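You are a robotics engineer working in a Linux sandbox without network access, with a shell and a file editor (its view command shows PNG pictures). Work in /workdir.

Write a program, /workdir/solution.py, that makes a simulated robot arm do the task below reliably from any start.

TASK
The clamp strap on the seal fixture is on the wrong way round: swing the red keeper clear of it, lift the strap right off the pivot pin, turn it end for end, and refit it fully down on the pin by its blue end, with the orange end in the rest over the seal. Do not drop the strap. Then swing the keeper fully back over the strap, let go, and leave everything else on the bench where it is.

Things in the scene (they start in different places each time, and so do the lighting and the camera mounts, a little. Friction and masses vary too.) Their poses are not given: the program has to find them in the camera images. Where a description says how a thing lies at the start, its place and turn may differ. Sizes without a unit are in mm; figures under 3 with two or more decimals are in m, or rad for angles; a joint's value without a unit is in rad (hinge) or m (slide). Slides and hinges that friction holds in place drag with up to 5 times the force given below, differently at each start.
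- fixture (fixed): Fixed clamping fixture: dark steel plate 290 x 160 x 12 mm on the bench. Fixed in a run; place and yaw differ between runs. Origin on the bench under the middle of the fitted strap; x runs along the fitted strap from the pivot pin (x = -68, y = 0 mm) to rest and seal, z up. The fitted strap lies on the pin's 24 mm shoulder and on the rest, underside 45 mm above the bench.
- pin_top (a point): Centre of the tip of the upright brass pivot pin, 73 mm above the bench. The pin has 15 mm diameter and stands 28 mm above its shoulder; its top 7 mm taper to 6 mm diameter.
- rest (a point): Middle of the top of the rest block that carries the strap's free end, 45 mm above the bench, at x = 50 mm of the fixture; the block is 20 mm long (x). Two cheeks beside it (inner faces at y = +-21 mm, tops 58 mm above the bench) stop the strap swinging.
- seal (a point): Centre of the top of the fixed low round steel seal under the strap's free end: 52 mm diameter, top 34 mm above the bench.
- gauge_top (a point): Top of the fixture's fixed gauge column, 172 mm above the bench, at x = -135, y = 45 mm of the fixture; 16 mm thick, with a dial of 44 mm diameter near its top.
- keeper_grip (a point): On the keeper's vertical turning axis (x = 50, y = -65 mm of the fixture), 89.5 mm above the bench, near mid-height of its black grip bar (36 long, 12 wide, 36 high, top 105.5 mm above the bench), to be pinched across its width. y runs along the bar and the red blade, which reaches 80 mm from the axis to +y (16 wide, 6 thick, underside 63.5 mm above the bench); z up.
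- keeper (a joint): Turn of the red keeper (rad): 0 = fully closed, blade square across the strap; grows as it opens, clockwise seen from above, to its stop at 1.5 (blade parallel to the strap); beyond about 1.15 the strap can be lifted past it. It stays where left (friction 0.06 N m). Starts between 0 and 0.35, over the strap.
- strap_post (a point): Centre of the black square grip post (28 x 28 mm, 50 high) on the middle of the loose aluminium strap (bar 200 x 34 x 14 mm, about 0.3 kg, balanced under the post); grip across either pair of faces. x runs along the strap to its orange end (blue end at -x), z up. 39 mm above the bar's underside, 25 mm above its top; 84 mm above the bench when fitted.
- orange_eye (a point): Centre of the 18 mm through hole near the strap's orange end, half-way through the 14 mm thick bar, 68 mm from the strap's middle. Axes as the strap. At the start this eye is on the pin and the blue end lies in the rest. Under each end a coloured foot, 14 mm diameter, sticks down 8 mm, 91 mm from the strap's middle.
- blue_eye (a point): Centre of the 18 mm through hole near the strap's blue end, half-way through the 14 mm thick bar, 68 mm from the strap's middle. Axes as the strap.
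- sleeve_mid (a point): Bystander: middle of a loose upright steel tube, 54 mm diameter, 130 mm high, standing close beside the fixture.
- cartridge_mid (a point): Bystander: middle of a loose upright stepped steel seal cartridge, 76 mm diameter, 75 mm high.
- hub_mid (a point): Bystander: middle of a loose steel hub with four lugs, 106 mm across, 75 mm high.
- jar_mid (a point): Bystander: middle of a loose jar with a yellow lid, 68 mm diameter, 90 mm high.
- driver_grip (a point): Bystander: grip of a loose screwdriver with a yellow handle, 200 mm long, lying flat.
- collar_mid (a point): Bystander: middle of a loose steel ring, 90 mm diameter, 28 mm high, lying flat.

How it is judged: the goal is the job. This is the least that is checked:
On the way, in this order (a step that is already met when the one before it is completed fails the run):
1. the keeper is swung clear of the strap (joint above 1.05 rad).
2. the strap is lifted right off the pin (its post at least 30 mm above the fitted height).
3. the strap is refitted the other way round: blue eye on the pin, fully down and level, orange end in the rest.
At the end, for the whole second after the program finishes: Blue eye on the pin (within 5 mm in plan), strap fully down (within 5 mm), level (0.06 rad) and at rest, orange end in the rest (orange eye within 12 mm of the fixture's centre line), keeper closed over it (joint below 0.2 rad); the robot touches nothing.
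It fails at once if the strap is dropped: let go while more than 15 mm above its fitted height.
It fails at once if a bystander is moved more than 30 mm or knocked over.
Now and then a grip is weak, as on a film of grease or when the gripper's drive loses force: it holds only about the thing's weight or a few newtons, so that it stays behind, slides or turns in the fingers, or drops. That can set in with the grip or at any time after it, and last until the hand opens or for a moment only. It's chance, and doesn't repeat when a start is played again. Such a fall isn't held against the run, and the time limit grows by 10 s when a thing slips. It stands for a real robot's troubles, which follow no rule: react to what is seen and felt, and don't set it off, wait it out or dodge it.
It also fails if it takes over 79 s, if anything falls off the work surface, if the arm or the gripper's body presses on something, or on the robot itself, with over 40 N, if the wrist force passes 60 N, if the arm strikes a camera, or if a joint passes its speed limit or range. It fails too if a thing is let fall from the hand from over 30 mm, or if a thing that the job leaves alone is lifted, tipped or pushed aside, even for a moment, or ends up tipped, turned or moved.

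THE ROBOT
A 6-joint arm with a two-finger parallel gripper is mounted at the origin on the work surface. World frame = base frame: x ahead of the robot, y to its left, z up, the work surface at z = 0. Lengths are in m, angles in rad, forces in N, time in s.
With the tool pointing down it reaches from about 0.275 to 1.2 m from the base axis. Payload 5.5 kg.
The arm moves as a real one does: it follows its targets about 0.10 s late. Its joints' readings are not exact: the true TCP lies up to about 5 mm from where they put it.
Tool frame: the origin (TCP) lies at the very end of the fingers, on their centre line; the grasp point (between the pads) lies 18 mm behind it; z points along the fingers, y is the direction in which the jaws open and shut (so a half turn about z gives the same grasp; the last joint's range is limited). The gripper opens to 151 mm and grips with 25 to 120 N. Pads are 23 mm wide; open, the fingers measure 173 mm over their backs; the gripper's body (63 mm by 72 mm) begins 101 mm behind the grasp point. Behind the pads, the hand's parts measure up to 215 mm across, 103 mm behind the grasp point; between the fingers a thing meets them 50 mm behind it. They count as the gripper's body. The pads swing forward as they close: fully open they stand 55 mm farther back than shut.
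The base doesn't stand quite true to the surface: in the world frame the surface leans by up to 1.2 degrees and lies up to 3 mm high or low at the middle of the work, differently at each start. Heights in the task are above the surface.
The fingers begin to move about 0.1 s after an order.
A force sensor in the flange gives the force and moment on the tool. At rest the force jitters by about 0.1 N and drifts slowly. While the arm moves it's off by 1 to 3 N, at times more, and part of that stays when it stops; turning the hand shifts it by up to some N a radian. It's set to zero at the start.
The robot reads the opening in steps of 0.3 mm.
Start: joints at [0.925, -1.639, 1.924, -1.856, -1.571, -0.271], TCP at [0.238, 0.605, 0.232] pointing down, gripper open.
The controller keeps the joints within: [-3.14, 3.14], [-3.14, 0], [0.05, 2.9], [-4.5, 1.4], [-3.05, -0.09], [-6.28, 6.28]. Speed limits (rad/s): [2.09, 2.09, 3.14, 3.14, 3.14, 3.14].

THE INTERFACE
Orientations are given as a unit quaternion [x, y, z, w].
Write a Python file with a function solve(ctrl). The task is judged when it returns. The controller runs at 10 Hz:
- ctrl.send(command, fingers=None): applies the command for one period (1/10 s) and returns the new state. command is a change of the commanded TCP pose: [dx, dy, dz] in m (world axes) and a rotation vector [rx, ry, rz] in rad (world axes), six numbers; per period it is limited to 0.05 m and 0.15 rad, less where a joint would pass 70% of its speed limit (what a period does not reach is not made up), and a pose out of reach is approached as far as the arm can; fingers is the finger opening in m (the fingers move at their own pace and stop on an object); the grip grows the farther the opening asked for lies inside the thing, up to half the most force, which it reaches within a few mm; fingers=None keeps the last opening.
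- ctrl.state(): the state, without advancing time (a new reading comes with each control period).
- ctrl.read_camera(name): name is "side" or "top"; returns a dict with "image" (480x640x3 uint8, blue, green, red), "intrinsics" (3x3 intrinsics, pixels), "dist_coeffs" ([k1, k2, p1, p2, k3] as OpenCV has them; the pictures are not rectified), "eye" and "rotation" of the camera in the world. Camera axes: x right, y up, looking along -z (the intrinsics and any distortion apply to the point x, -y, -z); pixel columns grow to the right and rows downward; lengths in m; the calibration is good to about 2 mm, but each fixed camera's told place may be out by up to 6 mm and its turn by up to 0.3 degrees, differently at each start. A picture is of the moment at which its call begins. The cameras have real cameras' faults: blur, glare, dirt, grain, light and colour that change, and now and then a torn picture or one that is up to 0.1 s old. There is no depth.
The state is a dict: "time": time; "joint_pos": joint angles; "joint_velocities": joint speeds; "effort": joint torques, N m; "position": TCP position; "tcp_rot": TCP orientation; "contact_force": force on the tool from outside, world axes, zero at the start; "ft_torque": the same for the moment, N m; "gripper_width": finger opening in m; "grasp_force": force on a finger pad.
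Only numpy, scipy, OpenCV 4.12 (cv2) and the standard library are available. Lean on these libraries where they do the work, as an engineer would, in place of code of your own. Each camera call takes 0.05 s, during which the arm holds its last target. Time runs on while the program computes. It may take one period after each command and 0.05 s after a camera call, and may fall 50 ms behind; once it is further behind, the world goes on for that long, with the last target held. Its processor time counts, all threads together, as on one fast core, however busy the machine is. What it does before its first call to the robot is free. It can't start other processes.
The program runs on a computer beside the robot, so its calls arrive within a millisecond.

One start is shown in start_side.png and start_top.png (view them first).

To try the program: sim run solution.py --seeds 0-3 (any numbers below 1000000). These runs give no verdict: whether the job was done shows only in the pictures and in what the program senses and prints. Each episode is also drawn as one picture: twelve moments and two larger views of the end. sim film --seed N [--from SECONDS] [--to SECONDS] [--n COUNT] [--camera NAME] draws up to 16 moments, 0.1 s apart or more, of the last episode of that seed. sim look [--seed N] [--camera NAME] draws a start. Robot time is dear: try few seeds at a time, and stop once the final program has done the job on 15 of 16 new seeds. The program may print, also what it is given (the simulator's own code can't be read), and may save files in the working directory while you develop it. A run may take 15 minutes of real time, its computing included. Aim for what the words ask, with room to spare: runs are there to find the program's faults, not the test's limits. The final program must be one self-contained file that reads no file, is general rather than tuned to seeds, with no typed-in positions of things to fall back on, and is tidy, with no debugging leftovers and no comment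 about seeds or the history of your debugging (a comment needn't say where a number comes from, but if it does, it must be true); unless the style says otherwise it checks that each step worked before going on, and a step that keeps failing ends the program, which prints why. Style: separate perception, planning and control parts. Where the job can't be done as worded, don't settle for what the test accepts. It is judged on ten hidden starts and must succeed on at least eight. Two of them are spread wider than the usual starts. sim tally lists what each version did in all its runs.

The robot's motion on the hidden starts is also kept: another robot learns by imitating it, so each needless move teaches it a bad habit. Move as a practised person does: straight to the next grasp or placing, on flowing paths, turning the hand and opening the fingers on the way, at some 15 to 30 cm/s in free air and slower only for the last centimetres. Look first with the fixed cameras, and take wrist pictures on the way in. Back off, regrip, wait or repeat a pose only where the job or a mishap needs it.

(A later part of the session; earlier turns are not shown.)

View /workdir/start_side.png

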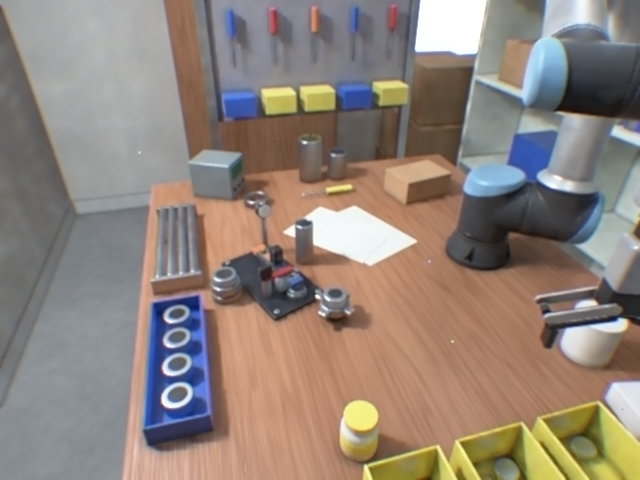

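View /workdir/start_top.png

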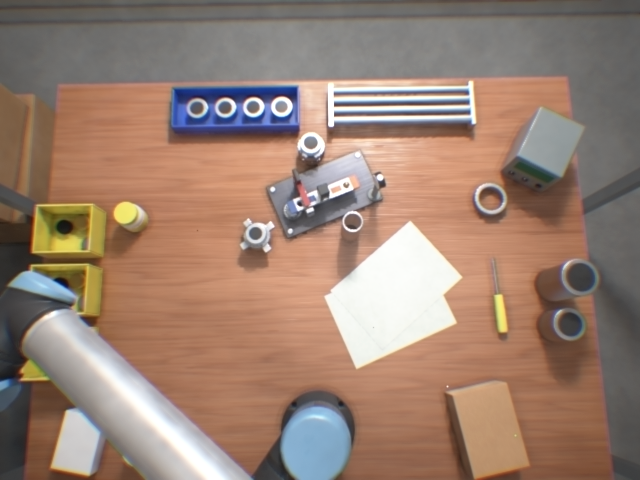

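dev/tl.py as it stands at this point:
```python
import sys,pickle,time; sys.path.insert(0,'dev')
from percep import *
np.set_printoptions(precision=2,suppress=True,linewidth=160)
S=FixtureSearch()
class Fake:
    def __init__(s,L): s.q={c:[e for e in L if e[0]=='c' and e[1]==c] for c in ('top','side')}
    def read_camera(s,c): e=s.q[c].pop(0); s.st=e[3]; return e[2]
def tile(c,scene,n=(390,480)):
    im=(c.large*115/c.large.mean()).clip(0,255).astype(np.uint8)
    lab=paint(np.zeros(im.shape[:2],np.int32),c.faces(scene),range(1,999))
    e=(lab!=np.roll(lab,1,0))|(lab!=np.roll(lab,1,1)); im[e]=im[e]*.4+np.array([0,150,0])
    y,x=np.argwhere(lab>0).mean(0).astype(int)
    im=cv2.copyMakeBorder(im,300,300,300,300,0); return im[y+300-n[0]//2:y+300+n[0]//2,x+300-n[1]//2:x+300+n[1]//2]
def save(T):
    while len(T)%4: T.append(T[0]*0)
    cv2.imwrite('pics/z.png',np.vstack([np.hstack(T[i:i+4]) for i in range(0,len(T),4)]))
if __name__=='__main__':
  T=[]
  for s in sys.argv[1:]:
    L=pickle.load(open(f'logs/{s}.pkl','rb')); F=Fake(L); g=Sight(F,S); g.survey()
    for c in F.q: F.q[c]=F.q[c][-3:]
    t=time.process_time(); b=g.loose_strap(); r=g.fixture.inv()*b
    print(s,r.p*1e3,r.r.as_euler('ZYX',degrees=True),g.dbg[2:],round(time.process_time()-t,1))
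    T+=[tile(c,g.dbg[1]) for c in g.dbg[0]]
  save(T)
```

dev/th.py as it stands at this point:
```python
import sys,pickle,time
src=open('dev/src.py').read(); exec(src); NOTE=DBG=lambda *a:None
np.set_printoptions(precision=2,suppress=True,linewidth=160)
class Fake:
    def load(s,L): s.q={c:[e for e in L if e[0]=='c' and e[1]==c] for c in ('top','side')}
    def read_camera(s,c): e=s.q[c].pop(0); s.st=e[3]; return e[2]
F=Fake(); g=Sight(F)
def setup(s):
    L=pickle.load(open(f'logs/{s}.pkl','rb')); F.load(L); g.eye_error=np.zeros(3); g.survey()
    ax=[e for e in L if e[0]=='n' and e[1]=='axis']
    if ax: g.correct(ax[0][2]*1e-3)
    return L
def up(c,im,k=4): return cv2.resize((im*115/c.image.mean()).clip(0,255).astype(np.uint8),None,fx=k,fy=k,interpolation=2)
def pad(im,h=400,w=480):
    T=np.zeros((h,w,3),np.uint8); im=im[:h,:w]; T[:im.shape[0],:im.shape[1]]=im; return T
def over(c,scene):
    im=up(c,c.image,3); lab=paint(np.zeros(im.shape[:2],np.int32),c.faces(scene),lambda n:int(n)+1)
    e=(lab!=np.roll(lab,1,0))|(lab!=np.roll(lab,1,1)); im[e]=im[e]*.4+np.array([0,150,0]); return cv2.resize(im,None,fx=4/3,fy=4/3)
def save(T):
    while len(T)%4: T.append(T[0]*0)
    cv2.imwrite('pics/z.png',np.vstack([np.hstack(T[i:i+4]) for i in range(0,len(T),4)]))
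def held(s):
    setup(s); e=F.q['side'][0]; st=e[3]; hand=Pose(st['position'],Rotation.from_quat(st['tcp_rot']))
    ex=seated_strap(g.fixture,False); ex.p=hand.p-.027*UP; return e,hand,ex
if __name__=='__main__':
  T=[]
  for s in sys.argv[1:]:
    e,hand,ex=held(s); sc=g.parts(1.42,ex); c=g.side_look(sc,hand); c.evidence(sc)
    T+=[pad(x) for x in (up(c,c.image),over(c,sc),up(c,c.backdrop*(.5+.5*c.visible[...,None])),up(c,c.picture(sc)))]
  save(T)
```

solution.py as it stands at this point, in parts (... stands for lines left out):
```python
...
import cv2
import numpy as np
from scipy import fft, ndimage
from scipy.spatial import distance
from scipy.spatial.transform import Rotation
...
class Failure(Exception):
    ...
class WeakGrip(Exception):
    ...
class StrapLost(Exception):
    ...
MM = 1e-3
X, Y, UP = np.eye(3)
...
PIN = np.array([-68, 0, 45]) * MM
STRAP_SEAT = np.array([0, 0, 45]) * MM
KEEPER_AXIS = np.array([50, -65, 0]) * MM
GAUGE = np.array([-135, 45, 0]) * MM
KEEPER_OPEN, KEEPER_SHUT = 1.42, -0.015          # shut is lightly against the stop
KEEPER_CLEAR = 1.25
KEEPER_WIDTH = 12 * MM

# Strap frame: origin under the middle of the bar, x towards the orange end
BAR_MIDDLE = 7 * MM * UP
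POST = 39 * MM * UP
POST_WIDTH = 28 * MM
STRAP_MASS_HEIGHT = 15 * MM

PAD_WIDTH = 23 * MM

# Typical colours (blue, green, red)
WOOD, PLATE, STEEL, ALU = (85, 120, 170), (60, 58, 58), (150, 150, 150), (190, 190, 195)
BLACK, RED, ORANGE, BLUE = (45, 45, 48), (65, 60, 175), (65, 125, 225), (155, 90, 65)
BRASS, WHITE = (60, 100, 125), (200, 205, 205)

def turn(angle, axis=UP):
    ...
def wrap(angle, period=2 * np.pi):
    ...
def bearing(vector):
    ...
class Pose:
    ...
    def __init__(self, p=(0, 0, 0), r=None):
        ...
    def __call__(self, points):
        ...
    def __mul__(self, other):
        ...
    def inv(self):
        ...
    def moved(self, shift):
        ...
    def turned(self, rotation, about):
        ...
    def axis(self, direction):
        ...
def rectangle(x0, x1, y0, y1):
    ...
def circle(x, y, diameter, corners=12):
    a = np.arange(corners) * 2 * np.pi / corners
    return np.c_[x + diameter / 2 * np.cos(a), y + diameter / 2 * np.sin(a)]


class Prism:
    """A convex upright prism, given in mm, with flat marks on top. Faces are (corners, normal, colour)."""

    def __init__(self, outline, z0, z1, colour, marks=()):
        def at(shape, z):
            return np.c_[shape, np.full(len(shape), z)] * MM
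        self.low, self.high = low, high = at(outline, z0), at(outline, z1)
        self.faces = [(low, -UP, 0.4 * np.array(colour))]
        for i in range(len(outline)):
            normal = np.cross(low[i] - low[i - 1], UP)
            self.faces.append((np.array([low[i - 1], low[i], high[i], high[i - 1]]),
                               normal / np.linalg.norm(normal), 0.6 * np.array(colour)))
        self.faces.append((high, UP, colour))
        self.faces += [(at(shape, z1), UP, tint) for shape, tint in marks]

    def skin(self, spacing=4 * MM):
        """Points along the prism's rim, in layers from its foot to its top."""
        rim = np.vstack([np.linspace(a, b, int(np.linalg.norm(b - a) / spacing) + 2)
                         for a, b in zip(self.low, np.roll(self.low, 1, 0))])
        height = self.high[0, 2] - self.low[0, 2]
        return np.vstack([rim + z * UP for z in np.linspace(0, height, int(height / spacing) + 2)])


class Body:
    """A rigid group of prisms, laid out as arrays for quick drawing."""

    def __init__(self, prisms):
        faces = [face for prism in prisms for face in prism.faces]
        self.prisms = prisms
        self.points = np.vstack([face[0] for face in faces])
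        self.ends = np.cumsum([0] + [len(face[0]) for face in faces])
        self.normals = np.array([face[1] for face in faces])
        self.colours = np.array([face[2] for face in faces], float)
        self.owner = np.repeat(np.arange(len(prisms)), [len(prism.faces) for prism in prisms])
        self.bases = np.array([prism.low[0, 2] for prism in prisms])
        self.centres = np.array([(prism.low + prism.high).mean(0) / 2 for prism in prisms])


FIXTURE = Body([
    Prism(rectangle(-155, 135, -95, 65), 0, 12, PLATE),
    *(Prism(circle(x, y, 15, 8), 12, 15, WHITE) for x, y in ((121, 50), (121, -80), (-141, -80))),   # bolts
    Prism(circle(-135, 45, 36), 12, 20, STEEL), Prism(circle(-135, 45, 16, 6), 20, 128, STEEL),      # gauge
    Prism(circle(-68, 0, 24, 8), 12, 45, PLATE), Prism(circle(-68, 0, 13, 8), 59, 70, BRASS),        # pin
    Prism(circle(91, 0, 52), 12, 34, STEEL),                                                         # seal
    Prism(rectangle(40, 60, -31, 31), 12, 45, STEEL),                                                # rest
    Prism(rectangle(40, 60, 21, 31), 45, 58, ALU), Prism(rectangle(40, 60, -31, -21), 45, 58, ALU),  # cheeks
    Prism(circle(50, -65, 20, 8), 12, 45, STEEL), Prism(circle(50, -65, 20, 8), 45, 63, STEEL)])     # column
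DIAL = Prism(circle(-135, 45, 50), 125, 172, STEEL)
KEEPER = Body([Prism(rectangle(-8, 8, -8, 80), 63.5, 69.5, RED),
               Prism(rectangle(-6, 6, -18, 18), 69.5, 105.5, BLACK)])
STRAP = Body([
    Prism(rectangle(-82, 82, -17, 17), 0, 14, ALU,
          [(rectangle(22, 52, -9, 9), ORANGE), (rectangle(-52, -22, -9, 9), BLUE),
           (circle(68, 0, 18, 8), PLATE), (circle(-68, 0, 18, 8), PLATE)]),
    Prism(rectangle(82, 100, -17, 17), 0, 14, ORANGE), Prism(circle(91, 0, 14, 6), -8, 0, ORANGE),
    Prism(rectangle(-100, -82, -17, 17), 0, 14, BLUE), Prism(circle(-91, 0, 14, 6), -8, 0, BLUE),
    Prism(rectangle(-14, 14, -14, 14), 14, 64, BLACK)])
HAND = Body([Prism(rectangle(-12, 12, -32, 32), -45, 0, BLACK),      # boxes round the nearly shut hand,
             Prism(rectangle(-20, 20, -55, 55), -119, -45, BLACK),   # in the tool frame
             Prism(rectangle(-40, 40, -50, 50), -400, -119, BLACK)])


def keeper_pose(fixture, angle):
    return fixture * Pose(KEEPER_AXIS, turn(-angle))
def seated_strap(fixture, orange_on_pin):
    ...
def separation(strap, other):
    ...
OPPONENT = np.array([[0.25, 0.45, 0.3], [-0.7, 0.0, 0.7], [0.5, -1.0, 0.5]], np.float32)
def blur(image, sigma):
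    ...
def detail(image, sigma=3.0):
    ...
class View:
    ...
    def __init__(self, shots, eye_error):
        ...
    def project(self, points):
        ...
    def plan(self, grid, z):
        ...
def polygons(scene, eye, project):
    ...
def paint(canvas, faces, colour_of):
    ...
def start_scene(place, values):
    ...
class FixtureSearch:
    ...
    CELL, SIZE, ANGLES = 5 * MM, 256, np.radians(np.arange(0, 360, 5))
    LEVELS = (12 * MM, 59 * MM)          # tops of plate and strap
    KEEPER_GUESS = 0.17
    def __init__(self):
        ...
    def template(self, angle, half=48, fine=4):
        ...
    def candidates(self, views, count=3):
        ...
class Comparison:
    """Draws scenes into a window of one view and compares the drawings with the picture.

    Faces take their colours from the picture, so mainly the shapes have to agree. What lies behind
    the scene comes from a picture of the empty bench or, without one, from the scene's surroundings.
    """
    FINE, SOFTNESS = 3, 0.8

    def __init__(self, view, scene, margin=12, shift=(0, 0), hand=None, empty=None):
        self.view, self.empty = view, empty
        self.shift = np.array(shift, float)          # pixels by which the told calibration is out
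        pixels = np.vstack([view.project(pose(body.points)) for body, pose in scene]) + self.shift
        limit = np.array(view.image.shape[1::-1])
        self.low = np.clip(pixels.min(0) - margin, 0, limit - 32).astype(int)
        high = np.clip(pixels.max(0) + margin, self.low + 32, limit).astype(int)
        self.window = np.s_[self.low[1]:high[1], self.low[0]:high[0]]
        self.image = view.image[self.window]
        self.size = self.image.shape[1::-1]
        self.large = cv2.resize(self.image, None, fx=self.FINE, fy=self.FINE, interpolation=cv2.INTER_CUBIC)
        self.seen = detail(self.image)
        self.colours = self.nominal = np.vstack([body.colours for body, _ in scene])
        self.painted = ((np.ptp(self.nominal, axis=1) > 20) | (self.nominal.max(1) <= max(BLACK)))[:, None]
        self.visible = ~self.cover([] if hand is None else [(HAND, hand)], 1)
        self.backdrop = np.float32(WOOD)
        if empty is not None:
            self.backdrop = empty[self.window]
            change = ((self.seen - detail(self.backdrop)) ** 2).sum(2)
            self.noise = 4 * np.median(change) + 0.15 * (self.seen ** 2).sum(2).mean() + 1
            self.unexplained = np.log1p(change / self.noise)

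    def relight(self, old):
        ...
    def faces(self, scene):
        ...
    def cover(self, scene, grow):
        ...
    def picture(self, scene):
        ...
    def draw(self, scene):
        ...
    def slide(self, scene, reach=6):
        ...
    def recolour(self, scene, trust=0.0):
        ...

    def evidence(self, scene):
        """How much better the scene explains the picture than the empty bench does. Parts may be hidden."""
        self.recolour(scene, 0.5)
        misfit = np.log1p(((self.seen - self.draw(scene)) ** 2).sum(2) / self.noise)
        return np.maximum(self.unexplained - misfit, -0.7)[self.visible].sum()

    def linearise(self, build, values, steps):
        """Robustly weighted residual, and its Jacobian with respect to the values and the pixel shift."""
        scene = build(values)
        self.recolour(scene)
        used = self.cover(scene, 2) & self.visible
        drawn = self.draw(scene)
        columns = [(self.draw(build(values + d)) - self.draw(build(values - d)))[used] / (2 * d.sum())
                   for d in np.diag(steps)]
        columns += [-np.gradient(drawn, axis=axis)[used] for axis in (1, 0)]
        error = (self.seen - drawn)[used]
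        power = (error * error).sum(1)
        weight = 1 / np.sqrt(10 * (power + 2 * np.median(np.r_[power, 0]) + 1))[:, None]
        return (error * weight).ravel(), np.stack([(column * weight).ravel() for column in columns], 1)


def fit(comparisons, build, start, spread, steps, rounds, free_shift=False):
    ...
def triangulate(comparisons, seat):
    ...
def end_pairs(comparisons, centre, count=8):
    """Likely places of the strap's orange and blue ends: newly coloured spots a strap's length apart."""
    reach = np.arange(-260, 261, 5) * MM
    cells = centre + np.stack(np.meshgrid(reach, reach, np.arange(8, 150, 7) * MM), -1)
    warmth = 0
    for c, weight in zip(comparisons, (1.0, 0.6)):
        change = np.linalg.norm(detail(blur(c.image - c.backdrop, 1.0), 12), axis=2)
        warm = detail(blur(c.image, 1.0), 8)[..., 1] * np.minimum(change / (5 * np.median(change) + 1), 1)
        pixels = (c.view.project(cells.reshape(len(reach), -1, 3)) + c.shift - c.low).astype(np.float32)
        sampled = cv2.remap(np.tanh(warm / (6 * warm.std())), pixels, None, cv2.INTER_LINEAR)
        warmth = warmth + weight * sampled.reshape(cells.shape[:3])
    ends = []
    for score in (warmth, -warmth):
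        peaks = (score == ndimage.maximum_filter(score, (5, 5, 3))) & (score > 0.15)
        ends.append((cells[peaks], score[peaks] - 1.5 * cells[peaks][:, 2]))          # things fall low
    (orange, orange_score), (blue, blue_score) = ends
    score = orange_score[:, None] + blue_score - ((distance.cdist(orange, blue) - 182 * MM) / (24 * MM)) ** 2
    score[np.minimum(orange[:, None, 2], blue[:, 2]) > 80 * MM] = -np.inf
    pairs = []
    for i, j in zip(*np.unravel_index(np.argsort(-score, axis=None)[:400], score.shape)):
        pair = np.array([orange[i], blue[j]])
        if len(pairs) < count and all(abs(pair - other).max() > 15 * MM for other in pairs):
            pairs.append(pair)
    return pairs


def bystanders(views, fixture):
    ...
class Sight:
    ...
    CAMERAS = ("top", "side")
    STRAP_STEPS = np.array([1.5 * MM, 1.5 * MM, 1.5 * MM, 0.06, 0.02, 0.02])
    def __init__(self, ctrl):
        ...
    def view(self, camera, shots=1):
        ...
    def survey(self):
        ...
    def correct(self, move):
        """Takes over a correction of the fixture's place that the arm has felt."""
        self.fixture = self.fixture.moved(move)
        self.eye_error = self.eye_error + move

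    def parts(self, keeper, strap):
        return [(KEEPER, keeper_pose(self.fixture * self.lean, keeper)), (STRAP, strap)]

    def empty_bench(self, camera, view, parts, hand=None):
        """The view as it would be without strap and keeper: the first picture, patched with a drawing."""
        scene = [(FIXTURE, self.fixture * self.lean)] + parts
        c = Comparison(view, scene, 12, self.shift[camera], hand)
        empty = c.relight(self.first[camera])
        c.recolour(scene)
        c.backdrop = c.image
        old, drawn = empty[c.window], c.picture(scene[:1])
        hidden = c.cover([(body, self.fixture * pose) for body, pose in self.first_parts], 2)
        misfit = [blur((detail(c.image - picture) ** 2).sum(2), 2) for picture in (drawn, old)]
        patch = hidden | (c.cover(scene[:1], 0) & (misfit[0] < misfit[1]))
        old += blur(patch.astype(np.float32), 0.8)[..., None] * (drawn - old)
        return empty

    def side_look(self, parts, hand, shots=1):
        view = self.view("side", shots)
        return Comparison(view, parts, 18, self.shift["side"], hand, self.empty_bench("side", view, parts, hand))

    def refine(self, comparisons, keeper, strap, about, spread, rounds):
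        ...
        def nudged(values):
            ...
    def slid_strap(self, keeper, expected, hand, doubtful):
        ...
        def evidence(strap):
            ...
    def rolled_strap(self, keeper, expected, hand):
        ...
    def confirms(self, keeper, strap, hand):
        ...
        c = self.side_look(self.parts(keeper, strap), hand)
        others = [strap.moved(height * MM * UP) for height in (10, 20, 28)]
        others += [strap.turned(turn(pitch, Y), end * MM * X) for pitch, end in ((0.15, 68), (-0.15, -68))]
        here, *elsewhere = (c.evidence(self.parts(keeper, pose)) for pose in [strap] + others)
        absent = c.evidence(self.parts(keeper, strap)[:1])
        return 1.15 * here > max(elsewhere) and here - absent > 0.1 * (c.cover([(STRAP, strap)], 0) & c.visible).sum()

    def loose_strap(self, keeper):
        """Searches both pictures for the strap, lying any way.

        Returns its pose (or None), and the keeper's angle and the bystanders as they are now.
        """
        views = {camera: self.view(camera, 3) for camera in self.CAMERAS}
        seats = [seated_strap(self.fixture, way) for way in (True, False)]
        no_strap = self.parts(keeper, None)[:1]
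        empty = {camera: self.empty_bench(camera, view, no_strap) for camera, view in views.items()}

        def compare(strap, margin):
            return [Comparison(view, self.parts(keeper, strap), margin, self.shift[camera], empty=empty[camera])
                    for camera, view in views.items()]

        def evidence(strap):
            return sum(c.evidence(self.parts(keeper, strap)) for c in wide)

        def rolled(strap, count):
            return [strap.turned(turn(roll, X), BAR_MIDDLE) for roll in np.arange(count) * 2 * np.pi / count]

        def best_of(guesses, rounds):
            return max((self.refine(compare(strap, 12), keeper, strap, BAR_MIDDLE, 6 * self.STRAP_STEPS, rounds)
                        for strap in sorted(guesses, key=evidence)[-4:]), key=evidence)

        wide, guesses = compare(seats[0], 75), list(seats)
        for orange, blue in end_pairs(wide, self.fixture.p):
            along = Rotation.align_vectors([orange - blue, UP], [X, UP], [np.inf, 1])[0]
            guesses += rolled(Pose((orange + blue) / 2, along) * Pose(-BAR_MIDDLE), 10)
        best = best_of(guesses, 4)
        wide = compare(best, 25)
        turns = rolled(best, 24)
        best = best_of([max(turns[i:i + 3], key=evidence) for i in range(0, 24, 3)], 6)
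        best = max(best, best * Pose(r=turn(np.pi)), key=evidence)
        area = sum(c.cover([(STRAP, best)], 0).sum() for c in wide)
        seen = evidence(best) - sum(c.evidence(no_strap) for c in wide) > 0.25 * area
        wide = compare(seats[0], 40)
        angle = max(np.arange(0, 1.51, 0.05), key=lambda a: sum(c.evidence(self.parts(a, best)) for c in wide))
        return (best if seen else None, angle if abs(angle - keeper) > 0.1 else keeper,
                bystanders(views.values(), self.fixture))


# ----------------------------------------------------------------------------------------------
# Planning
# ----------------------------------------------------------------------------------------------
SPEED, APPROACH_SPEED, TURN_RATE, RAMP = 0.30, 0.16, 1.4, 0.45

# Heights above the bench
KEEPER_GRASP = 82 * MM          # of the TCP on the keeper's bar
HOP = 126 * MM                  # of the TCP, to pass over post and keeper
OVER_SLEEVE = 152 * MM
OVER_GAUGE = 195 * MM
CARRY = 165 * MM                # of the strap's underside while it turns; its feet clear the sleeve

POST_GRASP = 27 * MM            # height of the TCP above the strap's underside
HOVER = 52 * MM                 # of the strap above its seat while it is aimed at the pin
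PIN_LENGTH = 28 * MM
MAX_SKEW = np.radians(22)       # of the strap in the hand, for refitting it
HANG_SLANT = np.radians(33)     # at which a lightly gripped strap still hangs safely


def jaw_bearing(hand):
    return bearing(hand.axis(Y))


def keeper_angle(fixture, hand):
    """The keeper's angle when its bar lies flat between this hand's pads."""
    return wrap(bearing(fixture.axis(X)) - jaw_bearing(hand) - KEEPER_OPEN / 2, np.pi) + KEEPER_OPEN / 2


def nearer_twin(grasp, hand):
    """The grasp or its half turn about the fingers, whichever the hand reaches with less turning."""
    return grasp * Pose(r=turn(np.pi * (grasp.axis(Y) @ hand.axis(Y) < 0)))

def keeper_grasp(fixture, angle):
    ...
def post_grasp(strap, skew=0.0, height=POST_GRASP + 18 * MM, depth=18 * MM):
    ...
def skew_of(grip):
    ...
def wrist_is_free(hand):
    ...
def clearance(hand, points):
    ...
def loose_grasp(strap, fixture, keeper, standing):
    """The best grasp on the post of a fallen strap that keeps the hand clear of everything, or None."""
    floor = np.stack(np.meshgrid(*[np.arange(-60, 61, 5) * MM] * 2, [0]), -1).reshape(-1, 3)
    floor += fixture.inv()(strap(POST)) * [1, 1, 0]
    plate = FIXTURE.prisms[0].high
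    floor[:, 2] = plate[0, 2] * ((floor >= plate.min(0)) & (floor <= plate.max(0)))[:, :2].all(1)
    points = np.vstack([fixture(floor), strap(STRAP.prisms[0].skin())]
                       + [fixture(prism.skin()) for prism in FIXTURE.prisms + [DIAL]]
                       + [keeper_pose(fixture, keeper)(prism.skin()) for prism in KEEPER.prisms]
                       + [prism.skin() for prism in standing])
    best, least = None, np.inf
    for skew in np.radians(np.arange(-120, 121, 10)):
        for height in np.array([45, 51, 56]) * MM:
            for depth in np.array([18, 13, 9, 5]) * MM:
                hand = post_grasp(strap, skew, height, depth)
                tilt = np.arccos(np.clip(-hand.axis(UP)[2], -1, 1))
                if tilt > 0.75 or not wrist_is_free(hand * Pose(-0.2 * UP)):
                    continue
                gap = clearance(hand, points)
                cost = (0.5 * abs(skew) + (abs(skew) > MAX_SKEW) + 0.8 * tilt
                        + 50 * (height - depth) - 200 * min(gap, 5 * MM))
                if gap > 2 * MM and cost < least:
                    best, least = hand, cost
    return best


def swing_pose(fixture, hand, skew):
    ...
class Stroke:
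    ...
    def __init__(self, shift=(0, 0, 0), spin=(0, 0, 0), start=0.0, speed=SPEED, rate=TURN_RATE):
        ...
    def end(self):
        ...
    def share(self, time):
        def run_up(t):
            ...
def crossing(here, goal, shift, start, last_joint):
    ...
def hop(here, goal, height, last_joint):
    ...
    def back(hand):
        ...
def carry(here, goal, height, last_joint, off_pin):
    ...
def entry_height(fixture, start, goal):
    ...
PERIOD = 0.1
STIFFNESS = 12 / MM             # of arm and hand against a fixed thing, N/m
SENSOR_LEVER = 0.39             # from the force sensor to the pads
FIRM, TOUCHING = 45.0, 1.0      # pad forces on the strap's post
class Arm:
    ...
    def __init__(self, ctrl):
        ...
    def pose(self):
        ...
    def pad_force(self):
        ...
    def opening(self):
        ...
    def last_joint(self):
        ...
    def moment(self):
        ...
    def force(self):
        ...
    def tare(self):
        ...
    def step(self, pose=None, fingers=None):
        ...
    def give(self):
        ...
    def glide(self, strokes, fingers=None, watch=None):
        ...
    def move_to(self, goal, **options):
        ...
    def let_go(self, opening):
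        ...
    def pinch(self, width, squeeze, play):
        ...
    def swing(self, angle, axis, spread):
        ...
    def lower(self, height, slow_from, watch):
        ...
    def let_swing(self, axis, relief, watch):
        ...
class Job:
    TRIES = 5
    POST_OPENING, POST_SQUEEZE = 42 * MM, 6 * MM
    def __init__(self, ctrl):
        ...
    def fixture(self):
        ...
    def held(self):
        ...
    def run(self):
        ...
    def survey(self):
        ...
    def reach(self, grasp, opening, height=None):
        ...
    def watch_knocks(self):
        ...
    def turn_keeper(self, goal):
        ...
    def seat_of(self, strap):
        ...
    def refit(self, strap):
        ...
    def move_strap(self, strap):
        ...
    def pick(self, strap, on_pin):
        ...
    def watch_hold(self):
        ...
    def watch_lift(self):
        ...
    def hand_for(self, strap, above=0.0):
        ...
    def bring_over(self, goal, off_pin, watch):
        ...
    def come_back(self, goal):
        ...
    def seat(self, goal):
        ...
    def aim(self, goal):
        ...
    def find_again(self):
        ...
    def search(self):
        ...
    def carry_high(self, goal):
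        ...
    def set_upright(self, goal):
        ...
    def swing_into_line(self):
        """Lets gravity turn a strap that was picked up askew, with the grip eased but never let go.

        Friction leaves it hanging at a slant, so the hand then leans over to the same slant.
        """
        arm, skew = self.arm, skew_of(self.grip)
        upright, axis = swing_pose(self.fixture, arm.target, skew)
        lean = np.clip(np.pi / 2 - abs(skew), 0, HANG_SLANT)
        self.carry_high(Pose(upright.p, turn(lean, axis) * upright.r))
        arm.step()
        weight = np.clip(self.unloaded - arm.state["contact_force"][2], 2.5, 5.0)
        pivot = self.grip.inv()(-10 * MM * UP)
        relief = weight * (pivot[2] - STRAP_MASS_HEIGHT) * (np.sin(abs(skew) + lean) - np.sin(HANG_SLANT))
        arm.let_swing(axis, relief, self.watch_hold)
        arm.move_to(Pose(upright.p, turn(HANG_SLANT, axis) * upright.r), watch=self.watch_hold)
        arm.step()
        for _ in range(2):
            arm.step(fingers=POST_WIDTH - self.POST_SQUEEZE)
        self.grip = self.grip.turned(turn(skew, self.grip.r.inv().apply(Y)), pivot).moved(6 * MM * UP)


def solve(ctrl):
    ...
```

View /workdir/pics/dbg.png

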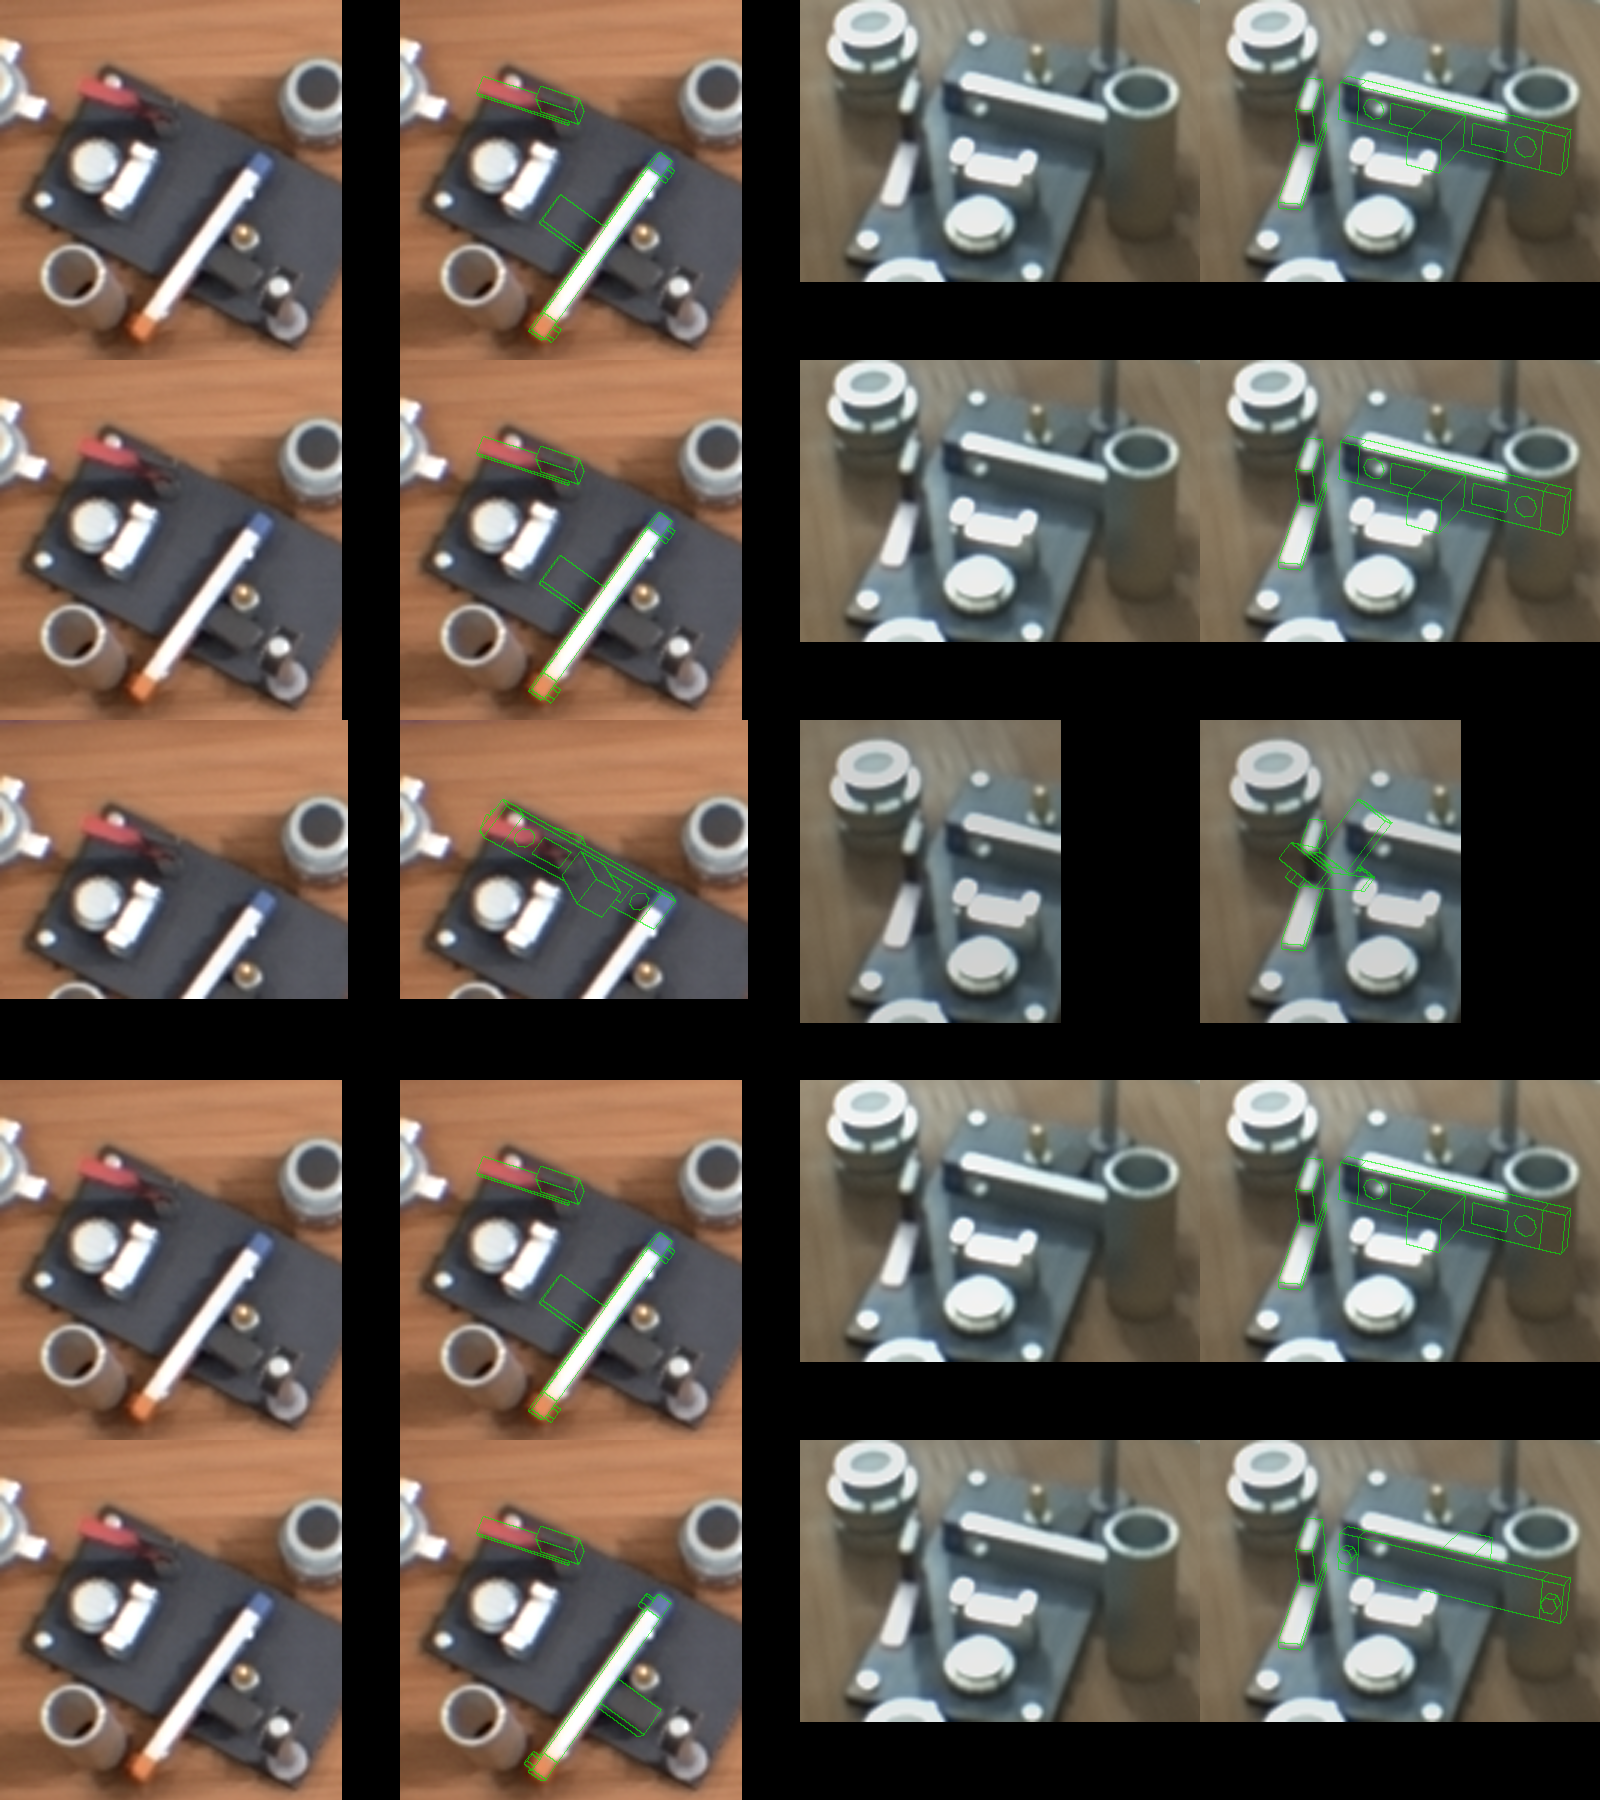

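```bash
cd /workdir; cp logs/12.pkl logs/e12.pkl; python3 - <<'E'
s=open('dev/src.py').read()
def rep(a,b):
    global s
    assert a in s,a
    s=s.replace(a,b)
rep("shift=(0, 0), hand=None, empty=None):","shift=(0, 0), covers=(), empty=None):")
rep("self.visible = ~self.cover([] if hand is None else [(HAND, hand)], 1)","self.visible = ~self.cover(covers, 1)")
rep("parts, hand=None):\n        \"\"\"The view","parts, covers=()):\n        \"\"\"The view")
rep("self.shift[camera], hand)","self.shift[camera], covers)")
rep('''        view = self.view("side", shots)
        return Comparison(view, parts, 18, self.shift["side"], hand, self.empty_bench("side", view, parts, hand))''',
'''        view, covers = self.view("side", shots), [(HAND, hand)]
        return Comparison(view, parts, 18, self.shift["side"], covers, self.empty_bench("side", view, parts, covers))''')
rep("Prism(rectangle(-40, 40, -50, 50), -400","Prism(rectangle(-36, 36, -50, 50), -400")
rep("np.arange(-120, 121, 10)","np.arange(-130, 131, 10)")
rep("abs(skew), 0, HANG_SLANT)","abs(skew), -0.4, HANG_SLANT)")
rep('''    def linearise(''','''    def outline_contrast(self, body, pose):
        """How sharply the picture changes across a body's outline, for its median stretch of edge."""
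        shape = blur(self.cover([(body, pose)], 0).astype(np.float32), 1.0)
        across = np.stack(np.gradient(shape))
        strength = np.linalg.norm(across, axis=0)
        edge = (strength > 0.25) & self.visible
        slope = [np.linalg.norm((np.stack(np.gradient(picture, axis=(0, 1))) * across[..., None]).sum(0), axis=2)
                 for picture in (self.image, self.backdrop)]
        return np.median((slope[0] - 0.5 * slope[1])[edge]) if edge.any() else 0.0

    def linearise(''')
a=s.index("    def loose_strap("); b=s.index("# ------",a)
s=s[:a]+'''    def loose_strap(self, keeper):
        """Searches both pictures for the strap, lying any way.

        Returns its likely poses (best first), and the keeper's angle and the bystanders as they are now.
        """
        views = {camera: self.view(camera, 3) for camera in self.CAMERAS}
        standing = bystanders(views.values(), self.fixture)
        seats = [seated_strap(self.fixture, way) for way in (True, False)]
        no_strap = self.parts(keeper, None)[:1]
        empty = {camera: self.empty_bench(camera, view, no_strap) for camera, view in views.items()}

        def compare(strap, margin):
            found = []
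            for camera, view in views.items():
                nearer = [(Body([prism]), Pose()) for prism in standing[:1]
                          if np.linalg.norm(prism.high.mean(0) - view.eye) < np.linalg.norm(strap.p - view.eye)]
                found.append(Comparison(view, self.parts(keeper, strap), margin, self.shift[camera],
                                        nearer, empty[camera]))
            return found

        def evidence(strap):
            return sum(c.evidence(self.parts(keeper, strap)) for c in wide)

        def rolled(strap, count):
            return [strap.turned(turn(roll, X), BAR_MIDDLE) for roll in np.arange(count) * 2 * np.pi / count]

        def best_of(guesses, count, rounds):
            return max((self.refine(compare(strap, 12), keeper, strap, BAR_MIDDLE, 6 * self.STRAP_STEPS, rounds)
                        for strap in sorted(guesses, key=evidence)[-count:]), key=evidence)

        def lying_flat(strap, roll, floor):
            """The strap where the top camera sees it, but resting level on a floor at a given roll."""
            rotation, middle = turn(bearing(strap.axis(X))) * turn(roll, X), strap(BAR_MIDDLE)
            height = self.fixture.p[2] + floor - rotation.apply(STRAP.points - BAR_MIDDLE)[:, 2].min()
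            ray = middle - views["top"].eye
            middle = middle + ray * (height - middle[2]) / ray[2]

            def placed(v):
                return Pose(middle + [v[0], v[1], 0], turn(v[2]) * rotation) * Pose(-BAR_MIDDLE)
            steps = self.STRAP_STEPS[[0, 1, 5]]
            return placed(fit(compare(strap, 12), lambda v: self.parts(keeper, placed(v)), np.zeros(3), 6 * steps, steps, 3))

        wide, guesses = compare(seats[0], 75), list(seats)
        for orange, blue in end_pairs(wide, self.fixture.p):
            along = Rotation.align_vectors([orange - blue, UP], [X, UP], [np.inf, 1])[0]
            guesses += rolled(Pose((orange + blue) / 2, along) * Pose(-BAR_MIDDLE), 10)
        best = best_of(guesses, 4, 4)
        wide = compare(best, 25)
        turns = rolled(best, 24)
        best = best_of([max(turns[i:i + 3], key=evidence) for i in range(0, 24, 3)], 3, 6)
        best = max(best, best * Pose(r=turn(np.pi)), key=evidence)
        gain = evidence(best) - sum(c.evidence(no_strap) for c in wide)
        found = [best] if gain > 0.25 * sum(c.cover([(STRAP, best)], 0).sum() for c in wide) else []
        NOTE('loose', (self.fixture.inv()*best).p*1e3, (self.fixture.inv()*best).r.as_euler('ZYX',degrees=True), evidence(best), gain) #DEV
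        if found and abs(best.axis(UP)[2]) < 0.5:
            sides = max(([lying_flat(best, roll, floor) for roll in (SIDE_ROLL, -SIDE_ROLL)] for floor in (0, 12 * MM)),
                        key=lambda pair: sum(map(evidence, pair)))
            NOTE('sides', [evidence(s) for s in sides], [[c.outline_contrast(POST_END, s) for c in wide] for s in sides], (self.fixture.inv()*sides[0]).p*1e3) #DEV
            if max(map(evidence, sides)) > evidence(best) - 0.15 * gain:
                found = sorted(sides, key=lambda strap: -wide[0].outline_contrast(POST_END, strap))
        if found: [DBG(c, self.parts(keeper, found[0])) for c in wide] #DEV
        wide = compare(seats[0], 40)
        angle = max(np.arange(0, 1.51, 0.05), key=lambda a: sum(c.evidence(self.parts(a, best)) for c in wide))
        NOTE('keeper seen', angle) #DEV
        return found, angle if abs(angle - keeper) > 0.1 else keeper, standing


'''+s[b:]
rep("HAND = Body(","POST_END = Body([Prism(rectangle(-13, 13, -13, 13), 26, 63, BLACK)])\nHAND = Body(")
rep("STRAP_MASS_HEIGHT = 15 * MM\n","STRAP_MASS_HEIGHT = 15 * MM\nSIDE_ROLL = np.radians(93.4)                     # on its side it rests on the bar's edge and the post's tip\n")
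rep("cells[peaks], score[peaks] - 1.5","cells[peaks], score[peaks] - 1.5")
rep("warm = detail(blur(c.image, 1.0), 8)[..., 1] * np","warm = detail(blur(c.image, 1.0), 8)[..., 1] * np")
open('dev/src.py','w').write(s)
E
cat > dev/tl.py <<'E'
import sys; sys.path.insert(0,'dev')
import th; from th import *
T=[]
th.NOTE=lambda *a: print('   ',*[np.array(x) if isinstance(x,list) else x for x in a])
th.DBG=lambda c,sc: T.append(pad(over(c,sc),400,480))
for s in sys.argv[1:]:
    setup(s)
    for k in range(len(F.q['top'])//3):
        F.q['top']=[e for e in F.q['top']]; t0=F.q['top'][0][3]['time']; F.q['side']=[e for e in F.q['side'] if e[3]['time']>=t0-.06]
        print(s); t=time.process_time(); f,k,st=g.loose_strap(1.42)
        print('   ->',[(g.fixture.inv()*x).r.as_euler('ZYX',degrees=True) for x in f[:1]],[g.fixture.inv()(p.high.mean(0))[:2]*1e3 for p in st],round(time.process_time()-t,1))
save(T[:24])
E
OMP_NUM_THREADS=1 python3 dev/tl.py d21 d12 d23 d24 d25 d26 e12
```

View /workdir/pics/z.png

```text
d21
    loose [ 28.51 108.44   8.03] [163.7   -0.87  22.44] 1740.1709 1505.981
    keeper seen 1.4000000000000001
   -> [array([163.7 ,  -0.87,  22.44])] [array([ 38.8 , 182.96]), array([294.57, -82.11]), array([ -74.22, -140.88])] 5.1
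d12
    loose [ 10.01 -23.96  30.53] [106.98   0.16 -93.15] 2541.609 2230.552
    sides [2281.98 2510.41] [[1.78 1.79]
 [2.98 2.24]] [ -4.93 -28.73  29.8 ]
    keeper seen 1.4000000000000001
   -> [array([106.99,  -0.  , -93.4 ])] [array([ 30.04, 109.13]), array([206.32, -11.73]), array([ -76.88, -152.36])] 5.0
d23
    loose [-0.53 26.39 80.81] [ 89.16 -37.74   8.36] 1637.924 1384.8569
    keeper seen 1.4500000000000002
   -> [array([ 89.16, -37.74,   8.36])] [array([  2.19, 115.55]), array([206.79,  14.74]), array([ -55.11, -153.38])] 4.6
d24
    loose [-23.6    6.24  30.4 ] [ 56.03   0.81 -94.6 ] 2858.1213 2212.4302
    sides [2717.24 2818.44] [[0.34 1.33]
 [3.32 0.92]] [-36.4  15.   29.8]
    keeper seen 1.4000000000000001
   -> [array([ 55.91,   0.  , -93.4 ])] [array([ 21.73, 122.2 ]), array([194.91,  -7.76]), array([ -92.08, -146.21])] 4.7
d25
    loose [-5.99  6.85 30.95] [ 64.11  -0.12 -91.38] 2355.887 1992.9774
    sides [2130.24 2332.69] [[1.12 1.16]
 [0.98 1.88]] [-20.14  12.71  29.8 ]
    keeper seen 1.4000000000000001
   -> [array([64.1, -0. , 93.4])] [array([-21.79, 120.65]), array([207.18, -10.13]), array([ -11.8 , -153.76])] 4.7
d26
    loose [-11.93 -28.17  54.53] [ 29.48 -12.47 111.01] 1998.1802 1438.1174
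    sides [848.65 826.27] [[1.54 1.52]
 [0.39 2.61]] [-14.05 -32.85  29.8 ]
    keeper seen 1.4000000000000001
   -> [array([ 29.48, -12.47, 111.01])] [array([-22.51, 112.25]), array([ -40.48, -152.95]), array([206.31,  -4.22])] 4.8
e12
    loose [-24.06  20.06  17.9 ] [  83.99   -0.54 -106.5 ] 2392.3965 2091.1826
    sides [1845.24 2572.95] [[0.69 0.42]
 [2.8  3.2 ]] [-41.06  23.68  29.8 ]
    keeper seen 1.4000000000000001
   -> [array([ 83.89,   0.  , -93.4 ])] [array([ 30.88, 112.57]), array([206.32, -11.73]), array([ -74.75, -151.06])] 5.5
e12
    loose [-24.05  19.76  18.03] [  83.97   -0.6  -106.25] 2402.98 2082.0244
    sides [1880.16 2626.21] [[0.52 0.4 ]
 [2.83 3.28]] [-41.43  23.59  29.8 ]
    keeper seen 1.4000000000000001
   -> [array([ 83.95,  -0.  , -93.4 ])] [array([ 30.88, 112.57]), array([204.19, -13.03]), array([ -71.31, -151.89])] 5.4
e12
    loose [ 36.79 -63.67  53.37] [  9.9  -42.56 -34.11] 309.21658 11.074188
    keeper seen 1.4000000000000001
   -> [] [array([ 30.88, 112.57]), array([206.32, -11.73]), array([ -74.75, -151.06])] 4.3
e12
    loose [-24.05  20.17  18.23] [  84.     -0.54 -106.37] 2353.6118 2076.2236
    sides [1862.57 2569.37] [[0.61 0.4 ]
 [3.56 3.16]] [-41.93  23.62  29.8 ]
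    keeper seen 1.4000000000000001
   -> [array([ 83.76,   0.  , -93.4 ])] [array([ 30.88, 112.57]), array([206.32, -11.73]), array([ -76.88, -152.36])] 5.6
e12
    loose [-23.94  20.15  17.94] [  83.96   -0.35 -106.59] 2400.5469 2089.1614
    sides [1807.62 2583.07] [[0.65 0.4 ]
 [3.51 3.3 ]] [-41.06  23.32  29.8 ]
    keeper seen 1.4000000000000001
   -> [array([ 83.91,   0.  , -93.4 ])] [array([ 30.88, 112.57]), array([206.32, -11.73]), array([ -74.75, -151.06])] 5.6
```

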